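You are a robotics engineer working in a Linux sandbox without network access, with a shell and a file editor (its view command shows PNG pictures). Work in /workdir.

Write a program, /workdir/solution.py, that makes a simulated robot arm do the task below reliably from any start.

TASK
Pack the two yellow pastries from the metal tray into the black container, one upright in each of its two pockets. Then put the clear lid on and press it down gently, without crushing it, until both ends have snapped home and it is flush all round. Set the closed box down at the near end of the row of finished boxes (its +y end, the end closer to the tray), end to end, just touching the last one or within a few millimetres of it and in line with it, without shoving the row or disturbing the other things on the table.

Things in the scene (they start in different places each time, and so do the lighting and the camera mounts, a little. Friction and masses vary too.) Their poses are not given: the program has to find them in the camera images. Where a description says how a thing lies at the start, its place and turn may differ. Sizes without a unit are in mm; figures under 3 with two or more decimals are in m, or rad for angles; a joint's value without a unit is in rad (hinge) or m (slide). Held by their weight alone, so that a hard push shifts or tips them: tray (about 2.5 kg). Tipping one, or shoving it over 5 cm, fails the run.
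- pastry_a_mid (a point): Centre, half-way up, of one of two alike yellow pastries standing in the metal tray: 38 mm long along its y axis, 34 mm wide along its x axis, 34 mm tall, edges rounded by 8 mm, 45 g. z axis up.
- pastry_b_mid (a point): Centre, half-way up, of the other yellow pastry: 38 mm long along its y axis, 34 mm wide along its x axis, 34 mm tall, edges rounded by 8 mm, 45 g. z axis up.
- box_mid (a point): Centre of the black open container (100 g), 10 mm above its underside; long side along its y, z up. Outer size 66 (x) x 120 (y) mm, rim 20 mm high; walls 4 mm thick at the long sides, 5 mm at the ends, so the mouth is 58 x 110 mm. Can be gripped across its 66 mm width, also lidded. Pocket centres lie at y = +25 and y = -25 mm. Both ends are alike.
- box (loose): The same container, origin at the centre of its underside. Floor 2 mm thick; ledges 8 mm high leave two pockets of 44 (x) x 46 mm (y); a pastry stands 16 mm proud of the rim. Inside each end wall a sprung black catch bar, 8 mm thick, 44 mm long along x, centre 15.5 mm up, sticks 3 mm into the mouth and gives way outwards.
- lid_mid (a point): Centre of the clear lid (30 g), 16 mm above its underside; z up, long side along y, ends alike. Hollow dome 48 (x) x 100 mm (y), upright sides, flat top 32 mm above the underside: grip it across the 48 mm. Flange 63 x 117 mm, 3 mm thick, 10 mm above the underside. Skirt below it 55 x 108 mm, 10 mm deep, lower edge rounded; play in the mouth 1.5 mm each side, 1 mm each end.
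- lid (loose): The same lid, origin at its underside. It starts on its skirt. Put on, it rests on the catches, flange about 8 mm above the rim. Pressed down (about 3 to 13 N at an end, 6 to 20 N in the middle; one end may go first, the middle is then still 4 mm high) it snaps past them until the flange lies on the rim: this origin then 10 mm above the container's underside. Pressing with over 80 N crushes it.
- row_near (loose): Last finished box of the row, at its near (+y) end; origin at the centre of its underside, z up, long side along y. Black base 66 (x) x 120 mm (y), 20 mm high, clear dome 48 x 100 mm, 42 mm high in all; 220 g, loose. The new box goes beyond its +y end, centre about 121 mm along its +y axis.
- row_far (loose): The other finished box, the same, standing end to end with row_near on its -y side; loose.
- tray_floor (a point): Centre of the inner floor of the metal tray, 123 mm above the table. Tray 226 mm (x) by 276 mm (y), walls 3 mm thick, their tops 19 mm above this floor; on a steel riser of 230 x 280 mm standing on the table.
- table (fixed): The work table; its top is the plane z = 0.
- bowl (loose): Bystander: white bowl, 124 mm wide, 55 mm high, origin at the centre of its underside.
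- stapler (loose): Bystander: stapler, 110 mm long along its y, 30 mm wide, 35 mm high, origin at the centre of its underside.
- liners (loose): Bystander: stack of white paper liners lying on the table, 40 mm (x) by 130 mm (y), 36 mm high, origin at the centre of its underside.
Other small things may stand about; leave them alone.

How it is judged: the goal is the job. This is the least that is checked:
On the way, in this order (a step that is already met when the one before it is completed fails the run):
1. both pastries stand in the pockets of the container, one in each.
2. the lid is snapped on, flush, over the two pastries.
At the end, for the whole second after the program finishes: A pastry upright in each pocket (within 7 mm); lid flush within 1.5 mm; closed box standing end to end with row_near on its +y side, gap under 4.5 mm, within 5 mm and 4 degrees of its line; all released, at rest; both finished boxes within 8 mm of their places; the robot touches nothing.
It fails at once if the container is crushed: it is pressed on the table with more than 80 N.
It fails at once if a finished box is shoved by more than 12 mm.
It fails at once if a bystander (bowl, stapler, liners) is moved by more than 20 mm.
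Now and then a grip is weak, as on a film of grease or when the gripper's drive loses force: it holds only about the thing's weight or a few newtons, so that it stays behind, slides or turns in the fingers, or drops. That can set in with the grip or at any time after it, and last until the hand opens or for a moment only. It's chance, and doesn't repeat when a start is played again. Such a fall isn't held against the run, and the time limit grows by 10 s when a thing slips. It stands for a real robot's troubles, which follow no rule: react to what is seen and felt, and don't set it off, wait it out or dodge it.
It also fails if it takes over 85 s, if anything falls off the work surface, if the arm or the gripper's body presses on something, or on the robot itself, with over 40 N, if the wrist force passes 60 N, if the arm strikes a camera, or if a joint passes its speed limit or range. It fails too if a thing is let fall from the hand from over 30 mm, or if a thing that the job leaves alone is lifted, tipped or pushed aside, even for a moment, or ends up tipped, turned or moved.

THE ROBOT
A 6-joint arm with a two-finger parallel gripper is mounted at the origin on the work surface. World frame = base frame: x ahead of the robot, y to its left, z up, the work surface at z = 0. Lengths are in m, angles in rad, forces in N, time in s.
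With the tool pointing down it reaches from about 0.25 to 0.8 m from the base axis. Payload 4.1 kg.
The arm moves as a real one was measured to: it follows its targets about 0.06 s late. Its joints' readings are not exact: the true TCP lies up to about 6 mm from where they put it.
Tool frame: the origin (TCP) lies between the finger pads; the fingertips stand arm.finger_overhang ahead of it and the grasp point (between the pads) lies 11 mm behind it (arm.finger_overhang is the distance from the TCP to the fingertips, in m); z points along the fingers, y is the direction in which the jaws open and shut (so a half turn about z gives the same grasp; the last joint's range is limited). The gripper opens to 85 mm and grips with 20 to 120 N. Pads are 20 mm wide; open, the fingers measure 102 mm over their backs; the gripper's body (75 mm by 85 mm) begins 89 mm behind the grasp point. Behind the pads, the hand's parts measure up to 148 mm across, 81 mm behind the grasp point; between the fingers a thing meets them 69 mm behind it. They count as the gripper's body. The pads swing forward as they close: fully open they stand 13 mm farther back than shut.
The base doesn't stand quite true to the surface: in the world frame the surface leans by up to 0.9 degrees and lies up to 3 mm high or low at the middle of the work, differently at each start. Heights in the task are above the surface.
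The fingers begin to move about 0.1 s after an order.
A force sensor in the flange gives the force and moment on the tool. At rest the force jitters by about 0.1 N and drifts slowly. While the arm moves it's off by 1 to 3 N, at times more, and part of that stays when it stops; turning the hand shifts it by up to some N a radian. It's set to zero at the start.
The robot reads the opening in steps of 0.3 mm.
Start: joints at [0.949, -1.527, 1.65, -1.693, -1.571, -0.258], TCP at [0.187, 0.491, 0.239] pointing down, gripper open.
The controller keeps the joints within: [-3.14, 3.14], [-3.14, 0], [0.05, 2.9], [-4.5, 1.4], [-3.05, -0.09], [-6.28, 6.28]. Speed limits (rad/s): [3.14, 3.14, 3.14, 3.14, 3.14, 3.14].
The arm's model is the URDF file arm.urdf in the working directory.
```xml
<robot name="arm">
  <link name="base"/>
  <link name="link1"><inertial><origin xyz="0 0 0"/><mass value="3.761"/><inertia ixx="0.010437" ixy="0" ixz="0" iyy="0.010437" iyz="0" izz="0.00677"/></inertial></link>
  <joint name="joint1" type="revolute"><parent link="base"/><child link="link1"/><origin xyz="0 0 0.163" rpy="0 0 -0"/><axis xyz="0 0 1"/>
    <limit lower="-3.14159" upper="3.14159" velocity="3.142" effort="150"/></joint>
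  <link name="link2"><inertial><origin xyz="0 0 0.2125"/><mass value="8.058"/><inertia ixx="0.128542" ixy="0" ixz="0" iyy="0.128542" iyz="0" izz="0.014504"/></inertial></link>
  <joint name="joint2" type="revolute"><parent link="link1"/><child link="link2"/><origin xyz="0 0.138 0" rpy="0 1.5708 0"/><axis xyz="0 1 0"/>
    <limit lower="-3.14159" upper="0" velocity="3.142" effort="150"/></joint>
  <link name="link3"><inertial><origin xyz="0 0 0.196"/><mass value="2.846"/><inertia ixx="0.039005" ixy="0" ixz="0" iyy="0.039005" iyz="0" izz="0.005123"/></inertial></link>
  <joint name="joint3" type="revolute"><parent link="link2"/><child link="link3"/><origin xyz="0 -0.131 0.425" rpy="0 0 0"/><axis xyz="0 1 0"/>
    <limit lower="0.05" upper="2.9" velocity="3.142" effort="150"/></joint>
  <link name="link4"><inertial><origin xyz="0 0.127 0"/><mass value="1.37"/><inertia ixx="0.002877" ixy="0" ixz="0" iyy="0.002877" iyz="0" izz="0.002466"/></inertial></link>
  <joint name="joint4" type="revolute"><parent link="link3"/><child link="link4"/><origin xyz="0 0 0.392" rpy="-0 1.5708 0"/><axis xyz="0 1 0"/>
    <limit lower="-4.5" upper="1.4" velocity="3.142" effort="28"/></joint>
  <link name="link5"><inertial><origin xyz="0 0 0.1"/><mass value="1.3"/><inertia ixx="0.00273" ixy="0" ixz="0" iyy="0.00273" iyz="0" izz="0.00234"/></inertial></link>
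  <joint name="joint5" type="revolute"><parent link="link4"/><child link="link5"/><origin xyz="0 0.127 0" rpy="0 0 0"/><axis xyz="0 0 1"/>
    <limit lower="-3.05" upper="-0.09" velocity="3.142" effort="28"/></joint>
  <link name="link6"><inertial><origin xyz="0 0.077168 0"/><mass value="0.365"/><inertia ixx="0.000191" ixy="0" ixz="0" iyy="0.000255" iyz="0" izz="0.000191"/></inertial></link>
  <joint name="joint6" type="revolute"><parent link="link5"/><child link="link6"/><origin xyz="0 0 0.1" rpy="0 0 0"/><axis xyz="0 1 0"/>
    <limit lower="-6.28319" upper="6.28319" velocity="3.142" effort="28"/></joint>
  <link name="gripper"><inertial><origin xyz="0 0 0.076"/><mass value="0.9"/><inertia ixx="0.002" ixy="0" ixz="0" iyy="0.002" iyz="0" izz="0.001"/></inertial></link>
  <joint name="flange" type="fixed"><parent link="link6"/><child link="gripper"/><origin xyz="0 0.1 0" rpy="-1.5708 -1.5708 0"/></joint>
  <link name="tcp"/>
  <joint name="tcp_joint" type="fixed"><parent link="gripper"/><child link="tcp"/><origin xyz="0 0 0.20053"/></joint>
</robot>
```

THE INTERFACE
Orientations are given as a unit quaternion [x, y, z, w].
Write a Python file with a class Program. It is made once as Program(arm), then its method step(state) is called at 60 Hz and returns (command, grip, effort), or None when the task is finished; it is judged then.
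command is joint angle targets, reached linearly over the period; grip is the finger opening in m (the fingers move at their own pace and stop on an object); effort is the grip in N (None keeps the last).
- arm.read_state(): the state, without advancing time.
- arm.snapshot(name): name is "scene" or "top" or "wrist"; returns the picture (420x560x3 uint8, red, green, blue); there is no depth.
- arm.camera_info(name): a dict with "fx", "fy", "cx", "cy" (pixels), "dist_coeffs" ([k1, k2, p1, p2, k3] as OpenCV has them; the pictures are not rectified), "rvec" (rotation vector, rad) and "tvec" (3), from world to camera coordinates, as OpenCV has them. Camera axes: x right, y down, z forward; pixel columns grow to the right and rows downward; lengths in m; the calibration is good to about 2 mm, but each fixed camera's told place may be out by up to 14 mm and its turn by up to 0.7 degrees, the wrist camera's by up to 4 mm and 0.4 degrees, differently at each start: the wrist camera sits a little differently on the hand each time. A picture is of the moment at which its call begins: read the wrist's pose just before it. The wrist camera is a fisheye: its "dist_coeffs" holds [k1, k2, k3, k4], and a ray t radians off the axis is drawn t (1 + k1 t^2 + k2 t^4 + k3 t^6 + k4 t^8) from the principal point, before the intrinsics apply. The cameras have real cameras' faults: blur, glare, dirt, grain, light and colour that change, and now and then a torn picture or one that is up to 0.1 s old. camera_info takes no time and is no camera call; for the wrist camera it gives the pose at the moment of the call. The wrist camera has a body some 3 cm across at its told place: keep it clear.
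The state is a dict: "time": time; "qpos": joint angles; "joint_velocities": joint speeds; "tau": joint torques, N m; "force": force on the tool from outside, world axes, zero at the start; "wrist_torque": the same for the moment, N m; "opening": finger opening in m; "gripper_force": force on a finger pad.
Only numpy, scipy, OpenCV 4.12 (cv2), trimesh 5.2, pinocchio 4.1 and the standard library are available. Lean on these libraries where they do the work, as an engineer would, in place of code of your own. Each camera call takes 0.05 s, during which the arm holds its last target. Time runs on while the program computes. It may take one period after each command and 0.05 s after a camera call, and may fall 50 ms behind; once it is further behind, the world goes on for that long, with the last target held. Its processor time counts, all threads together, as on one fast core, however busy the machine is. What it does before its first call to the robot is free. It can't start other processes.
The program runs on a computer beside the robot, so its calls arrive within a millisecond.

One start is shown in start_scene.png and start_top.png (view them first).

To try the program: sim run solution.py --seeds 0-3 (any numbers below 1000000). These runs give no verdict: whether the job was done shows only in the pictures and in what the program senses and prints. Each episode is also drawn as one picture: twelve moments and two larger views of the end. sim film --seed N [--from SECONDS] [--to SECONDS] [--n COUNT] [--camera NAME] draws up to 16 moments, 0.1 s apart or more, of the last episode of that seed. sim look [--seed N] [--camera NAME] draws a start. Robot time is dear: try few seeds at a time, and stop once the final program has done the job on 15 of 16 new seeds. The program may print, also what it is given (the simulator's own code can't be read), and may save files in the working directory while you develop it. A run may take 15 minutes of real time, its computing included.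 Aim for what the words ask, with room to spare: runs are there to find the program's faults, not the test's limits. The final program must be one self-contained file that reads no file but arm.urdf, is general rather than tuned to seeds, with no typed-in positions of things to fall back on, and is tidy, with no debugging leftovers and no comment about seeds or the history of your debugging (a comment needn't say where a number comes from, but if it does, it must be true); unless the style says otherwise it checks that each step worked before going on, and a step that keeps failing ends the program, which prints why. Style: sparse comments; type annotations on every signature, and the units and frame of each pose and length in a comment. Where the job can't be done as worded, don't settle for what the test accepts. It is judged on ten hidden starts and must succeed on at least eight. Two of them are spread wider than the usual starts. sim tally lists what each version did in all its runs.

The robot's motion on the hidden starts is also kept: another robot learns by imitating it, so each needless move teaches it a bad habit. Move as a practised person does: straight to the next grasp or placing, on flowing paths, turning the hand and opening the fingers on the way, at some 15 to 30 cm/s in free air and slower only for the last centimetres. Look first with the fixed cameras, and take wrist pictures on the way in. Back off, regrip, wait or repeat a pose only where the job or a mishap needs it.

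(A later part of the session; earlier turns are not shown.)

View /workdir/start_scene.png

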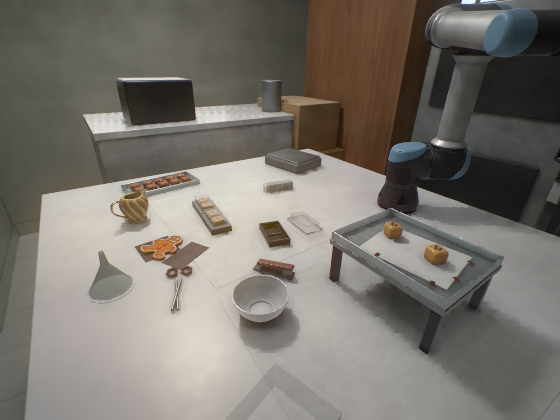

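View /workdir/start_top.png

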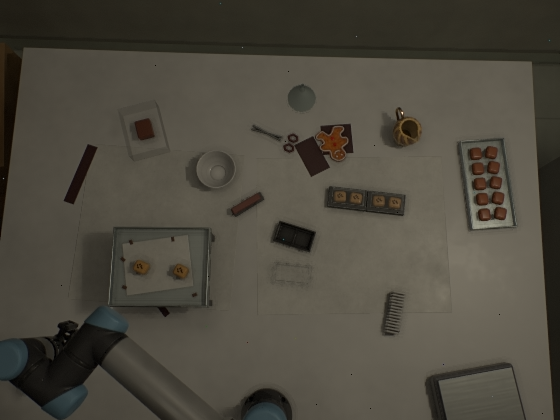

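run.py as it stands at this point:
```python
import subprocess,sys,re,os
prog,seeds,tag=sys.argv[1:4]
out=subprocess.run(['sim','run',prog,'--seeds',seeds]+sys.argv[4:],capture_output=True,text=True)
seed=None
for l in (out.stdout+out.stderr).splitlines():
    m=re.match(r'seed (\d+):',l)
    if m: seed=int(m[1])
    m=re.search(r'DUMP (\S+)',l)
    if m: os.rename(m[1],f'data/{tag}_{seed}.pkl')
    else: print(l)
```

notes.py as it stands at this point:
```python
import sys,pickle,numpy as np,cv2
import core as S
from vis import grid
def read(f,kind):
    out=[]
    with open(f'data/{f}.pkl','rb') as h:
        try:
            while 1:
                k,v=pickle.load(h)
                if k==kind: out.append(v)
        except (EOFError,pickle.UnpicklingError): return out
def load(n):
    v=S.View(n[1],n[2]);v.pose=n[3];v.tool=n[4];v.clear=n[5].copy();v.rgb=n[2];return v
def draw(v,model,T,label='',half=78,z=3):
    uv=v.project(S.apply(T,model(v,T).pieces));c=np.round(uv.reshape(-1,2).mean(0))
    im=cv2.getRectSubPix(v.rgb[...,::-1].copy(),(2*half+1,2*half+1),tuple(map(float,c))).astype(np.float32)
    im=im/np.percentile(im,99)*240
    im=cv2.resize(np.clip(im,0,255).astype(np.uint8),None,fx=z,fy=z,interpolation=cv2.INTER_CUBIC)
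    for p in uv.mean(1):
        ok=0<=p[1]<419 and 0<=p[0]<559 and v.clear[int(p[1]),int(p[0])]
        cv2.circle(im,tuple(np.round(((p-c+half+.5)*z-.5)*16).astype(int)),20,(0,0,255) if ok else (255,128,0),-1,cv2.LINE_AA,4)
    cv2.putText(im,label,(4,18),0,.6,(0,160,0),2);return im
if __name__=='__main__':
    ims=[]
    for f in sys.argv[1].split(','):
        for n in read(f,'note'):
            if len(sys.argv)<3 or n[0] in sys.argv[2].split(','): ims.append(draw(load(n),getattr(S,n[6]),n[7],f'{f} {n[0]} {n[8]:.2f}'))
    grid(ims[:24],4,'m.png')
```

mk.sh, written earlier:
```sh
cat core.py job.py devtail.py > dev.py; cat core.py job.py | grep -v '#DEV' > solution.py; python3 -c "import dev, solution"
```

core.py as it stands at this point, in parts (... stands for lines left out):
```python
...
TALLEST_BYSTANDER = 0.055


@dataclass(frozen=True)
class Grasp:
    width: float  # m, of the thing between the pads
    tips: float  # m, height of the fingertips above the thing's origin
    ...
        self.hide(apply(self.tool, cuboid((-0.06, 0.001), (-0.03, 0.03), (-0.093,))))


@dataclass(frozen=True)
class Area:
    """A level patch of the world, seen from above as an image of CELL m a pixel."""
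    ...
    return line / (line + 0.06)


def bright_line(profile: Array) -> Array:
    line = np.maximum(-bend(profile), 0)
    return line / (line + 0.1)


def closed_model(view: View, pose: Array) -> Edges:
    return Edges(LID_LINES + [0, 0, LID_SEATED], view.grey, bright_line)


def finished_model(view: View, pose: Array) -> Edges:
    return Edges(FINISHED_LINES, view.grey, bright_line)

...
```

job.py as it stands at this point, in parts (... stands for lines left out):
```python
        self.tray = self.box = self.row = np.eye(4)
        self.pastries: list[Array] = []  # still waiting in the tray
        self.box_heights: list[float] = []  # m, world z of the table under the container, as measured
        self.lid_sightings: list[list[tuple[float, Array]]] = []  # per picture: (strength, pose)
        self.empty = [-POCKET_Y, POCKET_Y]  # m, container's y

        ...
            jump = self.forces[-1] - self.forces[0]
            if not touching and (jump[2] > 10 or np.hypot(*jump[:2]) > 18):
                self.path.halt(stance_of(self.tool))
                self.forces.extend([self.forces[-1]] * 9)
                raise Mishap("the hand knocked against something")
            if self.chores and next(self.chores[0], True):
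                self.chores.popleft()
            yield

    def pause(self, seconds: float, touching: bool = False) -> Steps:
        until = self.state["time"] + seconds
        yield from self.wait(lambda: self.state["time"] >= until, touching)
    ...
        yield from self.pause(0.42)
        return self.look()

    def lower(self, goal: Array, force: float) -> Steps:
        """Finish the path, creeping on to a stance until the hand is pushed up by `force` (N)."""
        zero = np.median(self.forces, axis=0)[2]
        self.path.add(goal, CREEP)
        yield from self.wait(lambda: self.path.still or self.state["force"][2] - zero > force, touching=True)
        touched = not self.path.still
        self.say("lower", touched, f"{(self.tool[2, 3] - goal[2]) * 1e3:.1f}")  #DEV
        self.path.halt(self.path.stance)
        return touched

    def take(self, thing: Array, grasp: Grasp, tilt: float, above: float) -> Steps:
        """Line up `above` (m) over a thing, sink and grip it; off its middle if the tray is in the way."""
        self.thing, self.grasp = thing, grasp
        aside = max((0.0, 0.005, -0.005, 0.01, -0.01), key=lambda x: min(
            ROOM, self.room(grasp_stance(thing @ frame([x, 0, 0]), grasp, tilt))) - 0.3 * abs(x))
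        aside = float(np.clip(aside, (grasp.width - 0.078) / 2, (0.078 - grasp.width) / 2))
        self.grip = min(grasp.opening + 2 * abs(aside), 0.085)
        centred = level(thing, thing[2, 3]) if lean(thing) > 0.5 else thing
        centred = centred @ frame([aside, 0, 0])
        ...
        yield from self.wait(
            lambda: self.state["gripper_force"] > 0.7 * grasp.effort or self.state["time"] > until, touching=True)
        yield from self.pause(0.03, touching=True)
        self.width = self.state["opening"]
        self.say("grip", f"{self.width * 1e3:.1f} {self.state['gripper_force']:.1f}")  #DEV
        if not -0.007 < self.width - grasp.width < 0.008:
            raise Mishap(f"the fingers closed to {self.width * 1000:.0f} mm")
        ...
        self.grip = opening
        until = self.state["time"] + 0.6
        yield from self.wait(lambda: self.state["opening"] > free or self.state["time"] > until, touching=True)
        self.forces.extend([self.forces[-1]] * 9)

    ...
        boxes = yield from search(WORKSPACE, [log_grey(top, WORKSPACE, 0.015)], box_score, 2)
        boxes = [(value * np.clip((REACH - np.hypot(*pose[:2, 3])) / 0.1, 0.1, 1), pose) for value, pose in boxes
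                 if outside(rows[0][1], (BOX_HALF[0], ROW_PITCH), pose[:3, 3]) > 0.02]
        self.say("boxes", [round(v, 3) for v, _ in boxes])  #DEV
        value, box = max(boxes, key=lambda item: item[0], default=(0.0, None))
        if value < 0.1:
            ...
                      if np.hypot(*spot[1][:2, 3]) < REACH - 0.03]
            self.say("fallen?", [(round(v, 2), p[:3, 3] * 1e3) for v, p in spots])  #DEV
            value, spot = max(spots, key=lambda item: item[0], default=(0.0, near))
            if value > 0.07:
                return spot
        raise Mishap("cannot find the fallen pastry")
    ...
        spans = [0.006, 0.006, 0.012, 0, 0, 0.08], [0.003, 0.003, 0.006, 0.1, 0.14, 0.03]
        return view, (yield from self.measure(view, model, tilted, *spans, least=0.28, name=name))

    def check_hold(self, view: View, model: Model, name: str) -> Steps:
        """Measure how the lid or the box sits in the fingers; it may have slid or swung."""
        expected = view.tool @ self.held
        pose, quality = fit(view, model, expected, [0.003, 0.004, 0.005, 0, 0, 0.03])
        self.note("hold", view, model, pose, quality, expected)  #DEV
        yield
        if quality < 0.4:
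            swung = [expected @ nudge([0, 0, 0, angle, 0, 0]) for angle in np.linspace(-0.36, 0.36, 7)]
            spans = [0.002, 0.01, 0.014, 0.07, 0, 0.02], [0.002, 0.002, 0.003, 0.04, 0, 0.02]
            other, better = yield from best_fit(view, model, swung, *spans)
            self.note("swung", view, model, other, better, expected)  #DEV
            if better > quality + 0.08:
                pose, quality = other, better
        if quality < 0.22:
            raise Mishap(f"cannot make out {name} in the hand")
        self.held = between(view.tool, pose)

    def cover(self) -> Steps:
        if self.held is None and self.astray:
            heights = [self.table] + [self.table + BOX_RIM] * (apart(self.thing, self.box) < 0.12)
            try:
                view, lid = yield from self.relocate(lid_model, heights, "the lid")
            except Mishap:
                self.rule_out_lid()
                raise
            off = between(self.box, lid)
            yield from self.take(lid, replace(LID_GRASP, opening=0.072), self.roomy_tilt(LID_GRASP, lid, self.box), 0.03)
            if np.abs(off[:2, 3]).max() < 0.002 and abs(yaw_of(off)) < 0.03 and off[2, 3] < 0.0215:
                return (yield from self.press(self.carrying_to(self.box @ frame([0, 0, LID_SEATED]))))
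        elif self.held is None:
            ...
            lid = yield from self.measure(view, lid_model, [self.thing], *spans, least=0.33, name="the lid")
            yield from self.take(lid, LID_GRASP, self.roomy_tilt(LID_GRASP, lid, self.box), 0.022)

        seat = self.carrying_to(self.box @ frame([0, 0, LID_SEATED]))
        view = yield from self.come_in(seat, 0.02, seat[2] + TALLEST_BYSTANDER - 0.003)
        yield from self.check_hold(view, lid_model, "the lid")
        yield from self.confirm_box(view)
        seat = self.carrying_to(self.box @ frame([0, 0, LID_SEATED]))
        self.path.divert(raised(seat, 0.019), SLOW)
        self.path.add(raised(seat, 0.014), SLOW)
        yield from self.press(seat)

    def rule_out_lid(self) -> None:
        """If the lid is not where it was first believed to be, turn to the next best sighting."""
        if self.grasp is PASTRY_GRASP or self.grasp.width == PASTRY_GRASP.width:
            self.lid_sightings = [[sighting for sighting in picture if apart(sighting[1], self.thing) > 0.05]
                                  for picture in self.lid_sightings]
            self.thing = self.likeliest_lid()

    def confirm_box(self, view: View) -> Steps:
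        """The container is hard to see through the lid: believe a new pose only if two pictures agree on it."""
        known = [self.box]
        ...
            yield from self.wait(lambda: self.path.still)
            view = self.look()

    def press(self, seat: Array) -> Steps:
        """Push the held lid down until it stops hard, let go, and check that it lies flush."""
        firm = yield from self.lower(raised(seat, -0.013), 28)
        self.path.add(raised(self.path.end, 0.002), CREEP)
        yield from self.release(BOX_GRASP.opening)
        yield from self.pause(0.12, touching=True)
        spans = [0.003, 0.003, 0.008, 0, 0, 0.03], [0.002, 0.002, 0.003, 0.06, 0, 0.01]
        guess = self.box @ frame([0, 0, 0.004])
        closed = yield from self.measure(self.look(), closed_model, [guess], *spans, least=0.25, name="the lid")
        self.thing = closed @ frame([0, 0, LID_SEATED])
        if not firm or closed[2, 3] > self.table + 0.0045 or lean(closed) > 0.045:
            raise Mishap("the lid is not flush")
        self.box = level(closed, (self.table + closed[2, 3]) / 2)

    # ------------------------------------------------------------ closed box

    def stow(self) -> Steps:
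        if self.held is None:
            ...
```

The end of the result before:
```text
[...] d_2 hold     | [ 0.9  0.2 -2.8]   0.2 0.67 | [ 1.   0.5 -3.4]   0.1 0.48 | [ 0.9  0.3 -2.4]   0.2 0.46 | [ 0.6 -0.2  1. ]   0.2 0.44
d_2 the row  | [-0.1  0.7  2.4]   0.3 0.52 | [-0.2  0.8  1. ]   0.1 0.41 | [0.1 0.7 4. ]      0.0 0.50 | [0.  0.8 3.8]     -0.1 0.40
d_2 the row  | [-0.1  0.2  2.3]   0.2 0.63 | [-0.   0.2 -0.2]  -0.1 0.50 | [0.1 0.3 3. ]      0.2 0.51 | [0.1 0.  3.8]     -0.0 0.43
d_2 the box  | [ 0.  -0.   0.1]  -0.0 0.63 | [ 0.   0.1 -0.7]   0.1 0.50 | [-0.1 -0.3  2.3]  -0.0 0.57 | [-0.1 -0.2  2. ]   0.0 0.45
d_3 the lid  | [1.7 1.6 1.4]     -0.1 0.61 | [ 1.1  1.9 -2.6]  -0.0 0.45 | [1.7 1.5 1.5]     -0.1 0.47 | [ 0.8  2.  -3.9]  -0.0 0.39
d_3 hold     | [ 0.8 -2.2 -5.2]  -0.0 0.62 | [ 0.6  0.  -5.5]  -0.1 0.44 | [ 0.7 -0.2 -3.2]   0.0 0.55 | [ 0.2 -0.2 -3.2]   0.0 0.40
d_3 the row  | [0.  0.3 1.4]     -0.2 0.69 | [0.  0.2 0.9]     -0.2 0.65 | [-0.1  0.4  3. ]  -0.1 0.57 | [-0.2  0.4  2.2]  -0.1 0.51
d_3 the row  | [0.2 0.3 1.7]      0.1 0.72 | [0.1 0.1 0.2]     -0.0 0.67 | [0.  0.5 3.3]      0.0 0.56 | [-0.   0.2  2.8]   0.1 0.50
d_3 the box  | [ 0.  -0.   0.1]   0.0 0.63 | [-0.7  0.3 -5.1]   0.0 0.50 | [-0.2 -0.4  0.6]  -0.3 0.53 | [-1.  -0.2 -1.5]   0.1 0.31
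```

```bash
cd /workdir; python3 - <<'E'
s=open('core.py').read()
a=s.index('def bright_line');b=s.index('@dataclass\nclass Edges')
s=s[:a]+'''def glints_and_rim(profile: Array) -> Array:
    """Bright lines for the pieces of a lid, a dark one for the pieces of the rim that follow them."""
    sign = np.where(np.arange(len(profile)) < len(LID_LINES), -1, 0.5)
    line = np.maximum(sign[:, None] * bend(profile), 0)
    return line / (line + 0.1)


'''+s[b:]
import re
s=re.sub(r'FINISHED_LINES = .*\n','''DARK_RIM = pieces(ring(0.0327, 0.0597, BOX_RIM), 0.012)
CLOSED_LINES = np.vstack([LID_LINES + [0, 0, LID_SEATED], DARK_RIM])
FINISHED_LINES = np.vstack([pieces(ring(0.0315, 0.0585, 0.023), 0.015), pieces(ring(0.0236, 0.0496, 0.042), 0.015),
                            DARK_RIM])
''',s,1)
s=s.replace("Edges(LID_LINES + [0, 0, LID_SEATED], view.grey, bright_line)","Edges(CLOSED_LINES, view.grey, glints_and_rim)").replace("view.grey, bright_line","view.grey, glints_and_rim")
open('core.py','w').write(s)

s=open('job.py').read()
a=s.index('    def confirm_box');b=s.index('    # ------------------------------------------------------------ closed box')
s=s[:a]+'''    def press(self, seat: Array) -> Steps:
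        """Push the held lid down until it stops hard, let go, and check that it lies flush."""
        give = yield from self.lower(raised(seat, -0.013), 28)
        home = give is not None and (give > 0.0065 or self.tool[2, 3] < seat[2] + 0.003)
        self.path.add(raised(self.path.end, 0.002), CREEP)
        yield from self.release(BOX_GRASP.opening)
        yield from self.pause(0.12, touching=True)
        spans = [0.003, 0.003, 0.007, 0, 0, 0.03], [0.001, 0.001, 0.003, 0.06, 0, 0.01]
        guess = self.box @ frame([0, 0, 0.001 if home else 0.008])
        closed = yield from self.measure(self.look(), closed_model, [guess], *spans, least=0.22, name="the lid")
        self.thing = closed @ frame([0, 0, LID_SEATED])
        if not home or closed[2, 3] > self.table + 0.0065 or lean(closed) > 0.055:
            raise Mishap("the lid is not flush")
        self.box = level(closed, self.table)

'''+s[b:]
a=s.index('        seat = self.carrying_to(self.box @ frame([0, 0, LID_SEATED]))\n        view');b=s.index('        seat = self.carrying_to(self.box @ frame([0, 0, LID_SEATED]))\n        self.path.divert')
s=s[:a]+'''        seat = self.carrying_to(self.box @ frame([0, 0, LID_SEATED]))
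        height = seat[2] + TALLEST_BYSTANDER - 0.003
        if self.box_in_doubt:
            aside = max((self.carrying_to(self.box @ frame([x, 0, 0.075])) for x in (0.07, -0.07)), key=self.room)
            self.path.add(at_height(self.path.end, max(self.path.end[2], height)), BRISK)
            yield from self.measure_box((yield from self.look_from(aside)), 0.012)
            seat = self.carrying_to(self.box @ frame([0, 0, LID_SEATED]))
        view = yield from self.come_in(seat, 0.02, height)
        self.box_in_doubt = True
        yield from self.check_hold(view, lid_model, "the lid")
'''+s[b:]
s=s.replace('''            off = between(self.box, lid)
''','''            off = between(self.box, lid)
            self.box_in_doubt |= apart(self.box, lid) < 0.1
''').replace('''        self.lid_sightings: list''','''        self.box_in_doubt = False  # the lid may have shifted the container
        self.lid_sightings: list''')
a=s.index('    def check_hold');b=s.index('    def cover')
s=s[:a]+'''    def check_hold(self, view: View, model: Model, name: str) -> Steps:
        """Measure how the lid or the box sits in the fingers; only a clearly better fit proves a slide or swing."""
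        expected = view.tool @ self.held
        span = [0.002, 0.002, 0.003, 0, 0, 0.015]
        pose, quality = yield from best_fit(view, model, [expected], span)
        self.note("hold", view, model, pose, quality, expected)  #DEV
        slid = [moved(expected, [0, 0, -drop]) for drop in (0.005, 0.01)]
        other, better = yield from best_fit(view, model, slid, span)
        if better > quality + 0.06:
            self.note("slid", view, model, other, better, expected)  #DEV
            pose, quality = other, better
        if quality < 0.3:
            swung = [expected @ nudge([0, 0, 0, angle, 0, 0]) for angle in np.linspace(-0.36, 0.36, 7)]
            spans = [0.002, 0.01, 0.012, 0.07, 0, 0], [0.002, 0.002, 0.003, 0.04, 0, 0.015]
            other, better = yield from best_fit(view, model, swung, *spans)
            self.note("swung", view, model, other, better, expected)  #DEV
            if better > 0.42:
                pose, quality = other, better
        if quality < 0.18:
            raise Mishap(f"cannot make out {name} in the hand")
        self.held = between(view.tool, pose)

'''+s[b:]
a=s.index('    def lower');b=s.index('    def take')
s=s[:a]+'''    def lower(self, goal: Array, force: float) -> Steps:
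        """Finish the path and creep on to a stance, until the hand is pushed up by `force` (N).

        Returns how far (m) it sank after the first light touch, or None if it met no such force.
        """
        zero = np.median(self.forces, axis=0)[2]
        self.path.add(goal, CREEP)
        yield from self.wait(lambda: self.path.still or self.state["force"][2] - zero > 2.5, touching=True)
        touch = self.tool[2, 3]
        yield from self.wait(lambda: self.path.still or self.state["force"][2] - zero > force, touching=True)
        give = None if self.path.still else touch - self.tool[2, 3]
        self.say("lower", give and round(give * 1e3, 1), f"{(self.tool[2, 3] - goal[2]) * 1e3:.1f}")  #DEV
        self.path.halt(self.path.stance)
        self.settle_forces()
        return give

'''+s[b:]
s=s.replace("self.forces.extend([self.forces[-1]] * 9)","self.settle_forces()")
s=s.replace('''    def pause(self''','''    def settle_forces(self) -> None:
        """Take the present force as no knock."""
        self.forces.extend([self.forces[-1]] * self.forces.maxlen)

    def pause(self''')
s=s.replace('''        self.width = self.state["opening"]
''','''        self.settle_forces()
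        self.width = self.state["opening"]
''')
s=s.replace("if value > 0.07:","if value > 0.035:")
s=s.replace('''self.say("boxes", [round(v, 3) for v, _ in boxes])''','''self.say("boxes", sorted([round(float(v), 2) for v, _ in boxes])[-2:])''')
open('job.py','w').write(s)
E
sh mk.sh; python3 run.py dev.py 4-7 d
```

```text
seed 4: ran (24.87 s)
  peaks (forces smoothed over 0.04 s; joint_speed as a share of its limit): {'wrist_N': 34.76, 'joint_speed': 0.55}
  printed:
    0.00 pads [188.1 490.7 236. ] 69.4 q=0.58 [0.5 1.2 3.1] [ 0.  -0.  -0.2]
    0.00 spots [(0.42, array([431., 482.])), (0.37, array([425., 371.]))]
    1.40 rows [0.111, 0.035, 0.033, 0.022]
    2.00 boxes [0.23, 0.57]
    2.27 the pastry [435.5 487.7 140. ] 6.6 q=0.44 [3.6 1.9 0. ] [ 0.  -0.  -8.4]
    2.27 take tilt=0.0 aside=0.0 room=0.000
    2.78 lid? False [(13, [427, -177]), (2, [260, 397]), (2, [566, -430]), (1, [601, 442])]
    3.12 grip 32.5 26.0
    3.40 lid? False [(7, [422, -200]), (2, [557, -460])]
    3.52 other [431.  373.8 140. ] -10.7 q=0.44 [ 1.5 -2.9  0. ] [  0.   -0.  -10.7]
    5.65 held [503.6 -26.2  83.1] -15.0 q=0.50 [ 0.  -0.4  0.2] [0. 0. 0.]
    5.73 the container [512.5  -1.4  -0.4] -15.0 q=0.56 [ 2.2  0.7 -0.4] [ 0. -0. -0.]
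    6.40 lid? True [(31, [437, -179]), (0, [495, -177]), (0, [361, -178]), (0, [358, -118])]
    6.72 lower 0.0 10.1
    7.43 the container [512.4  -1.1  -1.7] -14.9 q=0.52 [-0.2  0.3 -1.3] [0.  0.  0.1]
    7.43 packed 0.53 [507.2 -23.6  17.3] -13.6 q=0.41 [0.7 1.9 0. ] [0.  0.  1.3]
    9.63 the pastry [431.3 374.6 140. ] -13.3 q=0.42 [0.3 0.8 0. ] [  0.   -0.  -17.5]
    9.63 take tilt=0.0 aside=0.0 room=0.000
    10.23 lid? True []
    10.47 grip 32.5 25.8
    12.45 held [518.8  23.   81. ] -15.0 q=0.54 [ 0.   0.  -1.3] [-0.  0. -0.]
    12.53 the container [512.2  -1.4  -0.3] -14.8 q=0.59 [-0.1 -0.4  0.7] [0.  0.  0.1]
    13.62 lower 0.0 7.9
    14.37 the container [512.1  -1.7  -1.2] -15.0 q=0.60 [ 0.  -0.3 -0.7] [ 0.  -0.  -0.2]
    14.37 packed 0.56 [518.8  23.1  17.8] -13.3 q=0.38 [0.  0.7 0. ] [0.  0.  1.7]
    15.73 the lid [ 438.3 -180.     0.4] 7.5 q=0.49 [ 0.7 -0.7  1.2] [ 0.  -0.  -0.3]
    15.73 take tilt=0.0 aside=0.0 room=0.436
    16.60 grip 45.5 40.3
    18.02 hold [512.3  -1.3  47.7] -15.1 q=0.75 [ 0.1  0.3 -0.8] [-0.   0.  -0.1]
    19.30 lower 8.0 12.3
    19.65 the lid [512.8  -2.   -0. ] -14.9 q=0.46 [ 0.7 -0.1 -0.3] [-0.2 -0.   0.1]
    19.65 take tilt=0.0 aside=0.0 room=0.260
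    20.35 grip 62.9 51.4
    21.25 hold [553.2 -27.   44.4] 4.9 q=0.54 [-0.   0.2 -0.2] [-0.  -0.  -0.1]
    21.32 the row [ 575.1 -166.6   -1.1] 5.1 q=0.63 [ 9.5 -4.8 -0.4] [0.  0.  0.1]
    22.48 lower 0.0 9.5
    23.55 the row [ 575.2 -166.5   -0.8] 5.2 q=0.59 [0.1 0.1 0.4] [0.  0.  0.1]
    23.57 the box [564.6 -45.8  -1.4] 5.1 q=0.53 [ 0.5  1.2 -0.6] [ 0.  -0.  -0.2]
seed 5: ran (23.95 s)
  peaks (forces smoothed over 0.04 s; joint_speed as a share of its limit): {'wrist_N': 34.05, 'joint_speed': 0.51}
  printed:
    0.00 pads [189.5 492.1 237. ] 69.0 q=0.60 [2.4 2.  2.1] [ 0.  -0.   0.1]
    0.00 spots [(0.45, array([575., 371.])), (0.29, array([566., 248.]))]
    1.40 rows [0.105, 0.041, 0.03, 0.029]
    2.00 boxes [0.16, 0.44]
    2.27 the pastry [571.  380.3 140. ] -14.4 q=0.51 [-2.3  0.9  0. ] [  0.   -0.  -29.4]
    2.27 take tilt=0.0 aside=0.0 room=0.000
    2.78 lid? False [(16, [413, 164]), (3, [170, 291]), (2, [170, 261]), (2, [283, -484])]
    3.15 grip 32.8 25.9
    3.40 lid? False [(2, [188, 338]), (2, [196, 242]), (2, [255, 194]), (2, [255, 236])]
    3.52 other [566.4 254.4 140. ] -28.2 q=0.41 [ 4.3 -2.9  0. ] [  0.   -0.  -28.2]
    5.38 held [553.3 -49.8  90.2] 45.0 q=0.44 [ 0.  -2.   6.6] [ 0. -0.  0.]
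    5.47 the container [539.2 -29.3  -2.6] 33.3 q=0.62 [ 4.4 -2.7 -2.6] [  0.   -0.  -11.7]
    6.17 lid? True [(0, [533, -451]), (0, [567, -451]), (0, [520, -485]), (0, [488, -482])]
    6.38 lower 0.0 12.7
    7.08 the container [539.  -29.2  -3.7] 33.2 q=0.57 [-0.1  0.1 -1.1] [ 0.  -0.  -0.1]
    7.08 packed 0.49 [552.3 -48.7  15.3] 30.3 q=0.33 [0.5 1.5 0. ] [ 0.  -0.  -2.8]
    8.93 the pastry [567.2 256.4 140. ] -27.7 q=0.37 [0.3 2.1 0. ] [  0.   -0.  -14.5]
    8.93 take tilt=0.0 aside=0.0 room=0.000
    9.57 lid? True [(27, [409, 160]), (0, [340, 183])]
    9.77 grip 32.5 25.9
    11.45 held [524.8  -7.5  78.6] 33.1 q=0.52 [-0.   1.  -1.8] [0. 0. 0.]
    11.53 the container [538.8 -29.2  -4.7] 33.3 q=0.59 [-0.2  0.1 -1.6] [0.  0.  0.2]
    12.65 lower 0.0 7.5
    13.40 the container [538.7 -29.   -3.9] 33.1 q=0.60 [-0.   0.2 -0.3] [ 0.  -0.  -0.2]
    13.40 packed 0.52 [525.3  -9.1  15.1] 35.9 q=0.40 [-0.4 -1.   0. ] [0.  0.  2.8]
    14.73 the lid [410.1 160.8  -1. ] 3.7 q=0.48 [0.4 0.1 2.8] [ 0.  -0.  -0.2]
    14.73 take tilt=-0.1 aside=0.0 room=0.018
    15.58 grip 45.5 39.6
    17.12 hold [538.5 -29.1  45.6] 32.8 q=0.69 [-0.2  0.1 -0.2] [-0.   0.  -0.3]
    18.40 lower 7.8 13.0
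    18.75 the lid [539.3 -28.5  -3.7] 33.3 q=0.52 [ 0.8  0.1 -0.9] [1.1 0.  0.2]
    18.75 take tilt=0.0 aside=0.0 room=0.154
    19.48 grip 62.7 51.9
    20.43 hold [489.6 -72.5  40.8] 9.8 q=0.52 [-0.1 -0.7 -1. ] [ 0.  -0.  -0.2]
    20.50 the row [ 519.1 -214.8   -7.4] 10.0 q=0.54 [  4.1 -10.   -3.6] [0. 0. 0.]
    21.58 lower 0.0 11.9
    22.63 the row [ 519.2 -214.8   -7.9] 10.1 q=0.56 [ 0.1 -0.  -0.5] [0. 0. 0.]
    22.65 the box [498.1 -95.5  -4.1] 10.0 q=0.57 [0.1 1.2 3.8] [ 0.  -0.  -0.1]
seed 6: ran (28.3 s)
  peaks (forces smoothed over 0.04 s; joint_speed as a share of its limit): {'wrist_N': 32.81, 'joint_speed': 0.48}
  printed:
    0.00 pads [188.6 489.  241.5] 69.3 q=0.64 [-0.9  2.2 -2.4] [-0.  -0.  -0.1]
    0.00 spots [(0.36, array([587., 335.])), (0.29, array([584., 242.]))]
    1.40 rows [0.099, 0.021, 0.015, 0.01]
    2.00 boxes [0.22, 0.85]
    2.33 the pastry [594.2 346.8 140. ] 6.3 q=0.50 [ 5.5 -1.7  0. ] [ 0.  -0.  -8.7]
    2.33 take tilt=0.0 aside=0.0 room=0.000
    2.78 lid? False [(21, [444, 95]), (1, [560, 138])]
    3.18 grip 32.5 26.0
    3.40 lid? False [(1, [507, 75]), (1, [269, 373]), (0, [431, 490]), (0, [194, 103])]
    3.52 other [591.1 251.  140. ] -25.3 q=0.62 [-0.2 -2.8  0. ] [  0.   -0.  -25.3]
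    5.53 held [ 530.3 -112.6   85.5] 20.0 q=0.46 [-0.  -1.2  2.6] [0. 0. 0.]
    5.62 the container [515.3 -91.6   1.1] 20.0 q=0.52 [-6.9 -1.4  1.1] [0. 0. 0.]
    6.25 lid? True [(0, [248, -133]), (0, [247, -103])]
    6.62 lower 0.0 10.0
    7.33 the container [515.1 -91.3  -0.3] 19.8 q=0.48 [-0.1  0.3 -1.4] [ 0.  -0.  -0.2]
    7.33 packed 0.50 [ 522.8 -113.6   18.7] 20.5 q=0.45 [-0.3  1.4  0. ] [0.  0.  0.7]
    9.42 the pastry [590.8 250.4 140. ] -23.6 q=0.41 [-0.2 -0.6  0. ] [  0.   -0.  -13.3]
    9.42 take tilt=0.0 aside=0.0 room=0.000
    10.10 lid? True [(33, [445, 94]), (0, [363, 151]), (0, [521, 87]), (0, [357, 90])]
    10.25 grip 32.5 25.9
    12.12 held [506.5 -67.5  82.9] 19.8 q=0.57 [ 0.   0.4 -1.2] [-0.  0. -0.]
    12.20 the container [514.9 -91.2  -1. ] 19.9 q=0.57 [-0.2  0.2 -1.4] [0.  0.  0.1]
    13.28 lower 0.0 8.2
    14.02 the container [514.8 -91.4  -0.7] 19.8 q=0.51 [-0.1 -0.1 -0.4] [ 0.  -0.  -0.1]
    14.02 packed 0.49 [505.6 -66.5  18.3] 20.4 q=0.35 [-0.2  1.5  0. ] [0.  0.  0.6]
    15.25 the lid [445.   94.1   1.1] 5.4 q=0.59 [-0.5 -0.1  1.6] [ 0.  -0.  -0.1]
    15.25 take tilt=0.0 aside=0.0 room=0.061
    16.10 grip 45.5 39.8
    While putting the lid on: it slipped in the fingers.
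    18.97 flat [447.2  95.5   1.3] 6.1 q=0.50
    18.97 take tilt=0.0 aside=0.0 room=0.058
    20.27 grip 45.5 39.6
    21.70 hold [515.  -92.2  47.6] 19.6 q=0.66 [-0.1 -0.8 -1.2] [ 0.   0.  -0.2]
    22.98 lower 8.0 12.3
    23.33 the lid [515.6 -91.4   0.5] 20.0 q=0.48 [ 0.7 -0.3  0. ] [0.6 0.  0.1]
    23.33 take tilt=0.0 aside=0.0 room=0.207
    24.05 grip 62.7 51.7
    24.90 hold [ 545.5 -115.2   44.4] 25.0 q=0.38 [-0.  -0.6 -0.6] [-0. -0. -0.]
    24.97 the row [ 607.1 -233.5   -2.7] 26.5 q=0.58 [ 5.6  2.3 -2.2] [0.  0.  1.5]
    25.92 lower 0.0 10.9
    26.98 the row [ 606.9 -233.1   -2.9] 26.6 q=0.53 [ 0.   0.4 -0.2] [0.  0.  0.1]
    27.00 the box [ 553.1 -124.9    0.3] 26.4 q=0.49 [0.3 0.8 3.2] [ 0.  -0.  -0.2]
seed 7: ran (23.83 s)
  peaks (forces smoothed over 0.04 s; joint_speed as a share of its limit): {'wrist_N': 34.22, 'joint_speed': 0.56}
  printed:
    0.00 pads [186.5 489.9 239.8] 69.1 q=0.62 [-0.8 -0.  -0.6] [0. 0. 0.]
    0.00 spots [(0.39, array([563., 284.])), (0.36, array([506., 200.]))]
    1.40 rows [0.092, 0.022, 0.011, 0.004]
    2.00 boxes [0.18, 0.64]
    2.35 the pastry [564.8 289.2 140. ] -27.0 q=0.47 [-1.  1.  0.] [  0.  -0. -42.]
    2.35 take tilt=0.0 aside=0.0 room=0.000
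    2.78 lid? False [(15, [429, -222]), (4, [571, 420]), (1, [549, 445]), (0, [256, -278])]
    3.35 grip 32.5 25.9
    3.40 lid? False [(5, [419, -209]), (1, [184, 58]), (1, [169, 261])]
    3.52 other [504.8 206.6 140. ] 1.5 q=0.59 [-2.9  1.3  0. ] [0.  0.  1.5]
    5.42 held [439.8 -68.   90. ] -20.0 q=0.46 [-0.  -2.4  6.8] [-0. -0.  0.]
    5.50 the container [442.7 -43.7  -0.8] -20.0 q=0.54 [-5.6 -3.7 -0.8] [0. 0. 0.]
    6.12 lid? True [(18, [421, -216])]
    6.47 lower 0.0 11.5
    7.18 the container [442.6 -43.4  -1.9] -19.7 q=0.49 [-0.2  0.2 -1.1] [0.  0.  0.3]
    7.18 packed 0.50 [435.  -66.   17.1] -19.0 q=0.52 [0.5 1.2 0. ] [0.  0.  0.6]
    8.98 the pastry [504.7 206.8 140. ] 2.5 q=0.46 [-0.1  0.3  0. ] [  0.   -0.  -13.9]
    8.98 take tilt=0.0 aside=0.0 room=0.000
    9.58 lid? True []
    9.82 grip 32.5 26.7
    11.42 held [451.  -19.7  81.1] -19.7 q=0.59 [-0.   0.3 -0.7] [-0.  0. -0.]
    11.50 the container [442.7 -43.5  -3.1] -19.7 q=0.53 [ 0.2 -0.1 -1.7] [ 0.  -0.  -0.1]
    12.67 lower 0.0 6.7
    13.42 the container [442.7 -43.7  -2.3] -19.7 q=0.49 [ 0.  -0.1 -0.4] [ 0. -0. -0.]
    13.42 packed 0.51 [451.5 -20.4  16.7] -18.1 q=0.40 [ 0.4 -0.1  0. ] [0.  0.  1.6]
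    14.73 the lid [ 422.  -222.6   -4.9] 14.0 q=0.47 [-0.7 -5.7 -2.8] [0. 0. 2.]
    14.73 take tilt=0.0 aside=0.0 room=0.295
    15.63 grip 45.5 40.2
    17.02 hold [442.6 -43.   47.1] -19.3 q=0.65 [-0.3  0.4 -0.2] [-0.   0.   0.5]
    18.25 lower 7.4 12.9
    18.60 the lid [443.8 -43.6  -1.5] -20.1 q=0.56 [ 0.9  0.4 -0.5] [ 0.8 -0.  -0.4]
    18.60 take tilt=0.0 aside=0.0 room=0.131
    19.30 grip 62.9 49.6
    20.35 hold [535.9 -30.4  42.6] 5.0 q=0.57 [ 0.2 -0.7 -0.6] [-0. -0. -0.]
    20.42 the row [ 545.1 -167.6   -2.8] 6.3 q=0.59 [-2.9 -2.  -0.8] [0.  0.  1.3]
    21.45 lower 0.0 10.5
    22.52 the row [ 544.9 -167.4   -4.2] 6.3 q=0.69 [-0.2  0.2 -1.4] [0. 0. 0.]
    22.53 the box [531.5 -46.8  -1.6] 6.5 q=0.59 [0.  1.4 2.7] [0.  0.  0.1]
seed 4 drawn, picture: /workdir/pics/film_34_4.png
seed 5 drawn, picture: /workdir/pics/film_34_5.png
seed 6 drawn, picture: /workdir/pics/film_34_6.png
seed 7 drawn, picture: /workdir/pics/film_34_7.png
4 run
<stdin>:12: DeprecationWarning: 'count' is passed as positional argument
```

View /workdir/pics/film_34_5.png

```bash
cd /workdir; cat > sp.py <<'E'
import sys,numpy as np,cv2,core as S
from notes import read
K=S.Kinematics();rows=[]
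for f in sys.argv[1:]:
    L=read(f,'log');t=np.array([l[0]['time'] for l in L]);P=np.array([K.forward(l[0]['qpos'])[:3,3] for l in L])
    v=np.linalg.norm(np.diff(P,axis=0),axis=1)/np.diff(t);im=np.full((400,1800,3),255,np.uint8);sx=1790/max(t[-1],25)
    for s in range(int(t[-1])+1): cv2.line(im,(int(s*sx),0),(int(s*sx),400),(225,225,225));cv2.putText(im,str(s),(int(s*sx),12),0,.4,(0,0,0))
    for y,tt,col in((v*1200,t[1:],(0,0,255)),(P[:,2]*1200,t,(255,0,0)),(np.array([l[0]['opening'] for l in L])*1200,t,(0,160,0))):
        cv2.polylines(im,[np.c_[tt*sx,390-y].astype(np.int32)],False,col,1,cv2.LINE_AA)
    rows.append(im);print(f,'gaps>0.03',[(round(a,1),round(b,2)) for a,b in zip(t,np.diff(t)) if b>.03])
cv2.imwrite('m.png',np.vstack(rows))
E
python3 sp.py d_4 d_5 d_6
```

View /workdir/m.png

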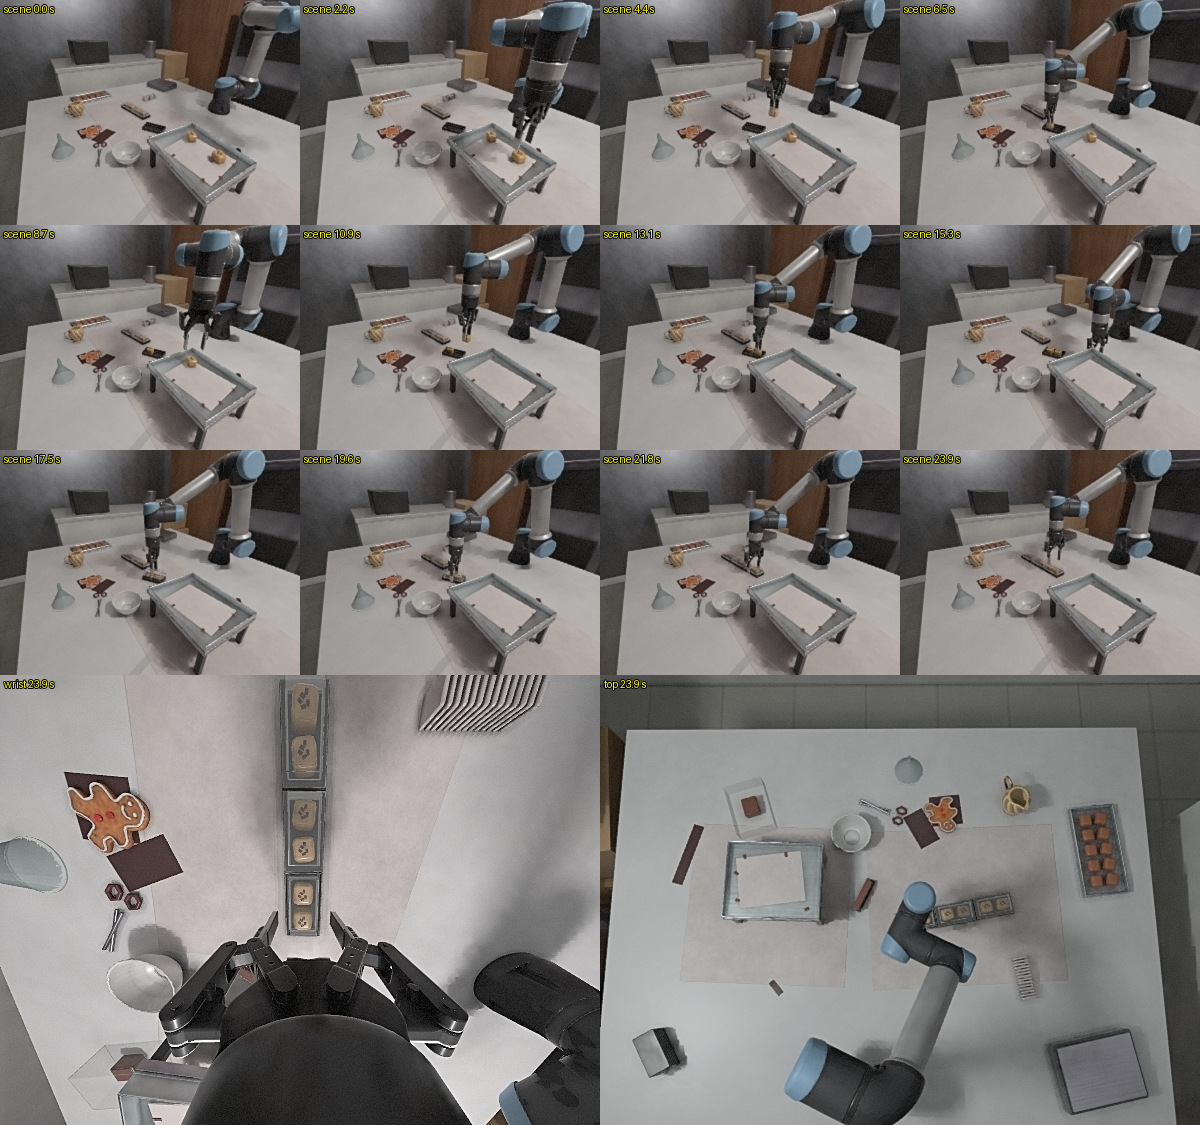

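```text
d_4 gaps>0.03 [(np.float64(0.0), np.float64(0.22)), (np.float64(2.1), np.float64(0.07)), (np.float64(5.6), np.float64(0.07)), (np.float64(7.4), np.float64(0.07)), (np.float64(9.5), np.float64(0.07)), (np.float64(12.4), np.float64(0.07)), (np.float64(14.3), np.float64(0.07)), (np.float64(15.6), np.float64(0.07)), (np.float64(18.0), np.float64(0.07)), (np.float64(19.6), np.float64(0.07)), (np.float64(21.2), np.float64(0.07)), (np.float64(23.5), np.float64(0.07))]
d_5 gaps>0.03 [(np.float64(0.0), np.float64(0.22)), (np.float64(2.1), np.float64(0.07)), (np.float64(5.4), np.float64(0.07)), (np.float64(7.0), np.float64(0.07)), (np.float64(8.8), np.float64(0.07)), (np.float64(11.4), np.float64(0.07)), (np.float64(13.3), np.float64(0.07)), (np.float64(14.6), np.float64(0.07)), (np.float64(17.0), np.float64(0.07)), (np.float64(18.7), np.float64(0.07)), (np.float64(20.4), np.float64(0.07)), (np.float64(22.6), np.float64(0.07))]
d_6 gaps>0.03 [(np.float64(0.0), np.float64(0.22)), (np.float64(2.2), np.float64(0.07)), (np.float64(5.5), np.float64(0.07)), (np.float64(7.2), np.float64(0.07)), (np.float64(9.2), np.float64(0.07)), (np.float64(12.1), np.float64(0.07)), (np.float64(13.9), np.float64(0.07)), (np.float64(15.2), np.float64(0.07)), (np.float64(17.7), np.float64(0.07)), (np.float64(21.6), np.float64(0.07)), (np.float64(23.2), np.float64(0.07)), (np.float64(24.8), np.float64(0.07)), (np.float64(26.9), np.float64(0.07))]
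```

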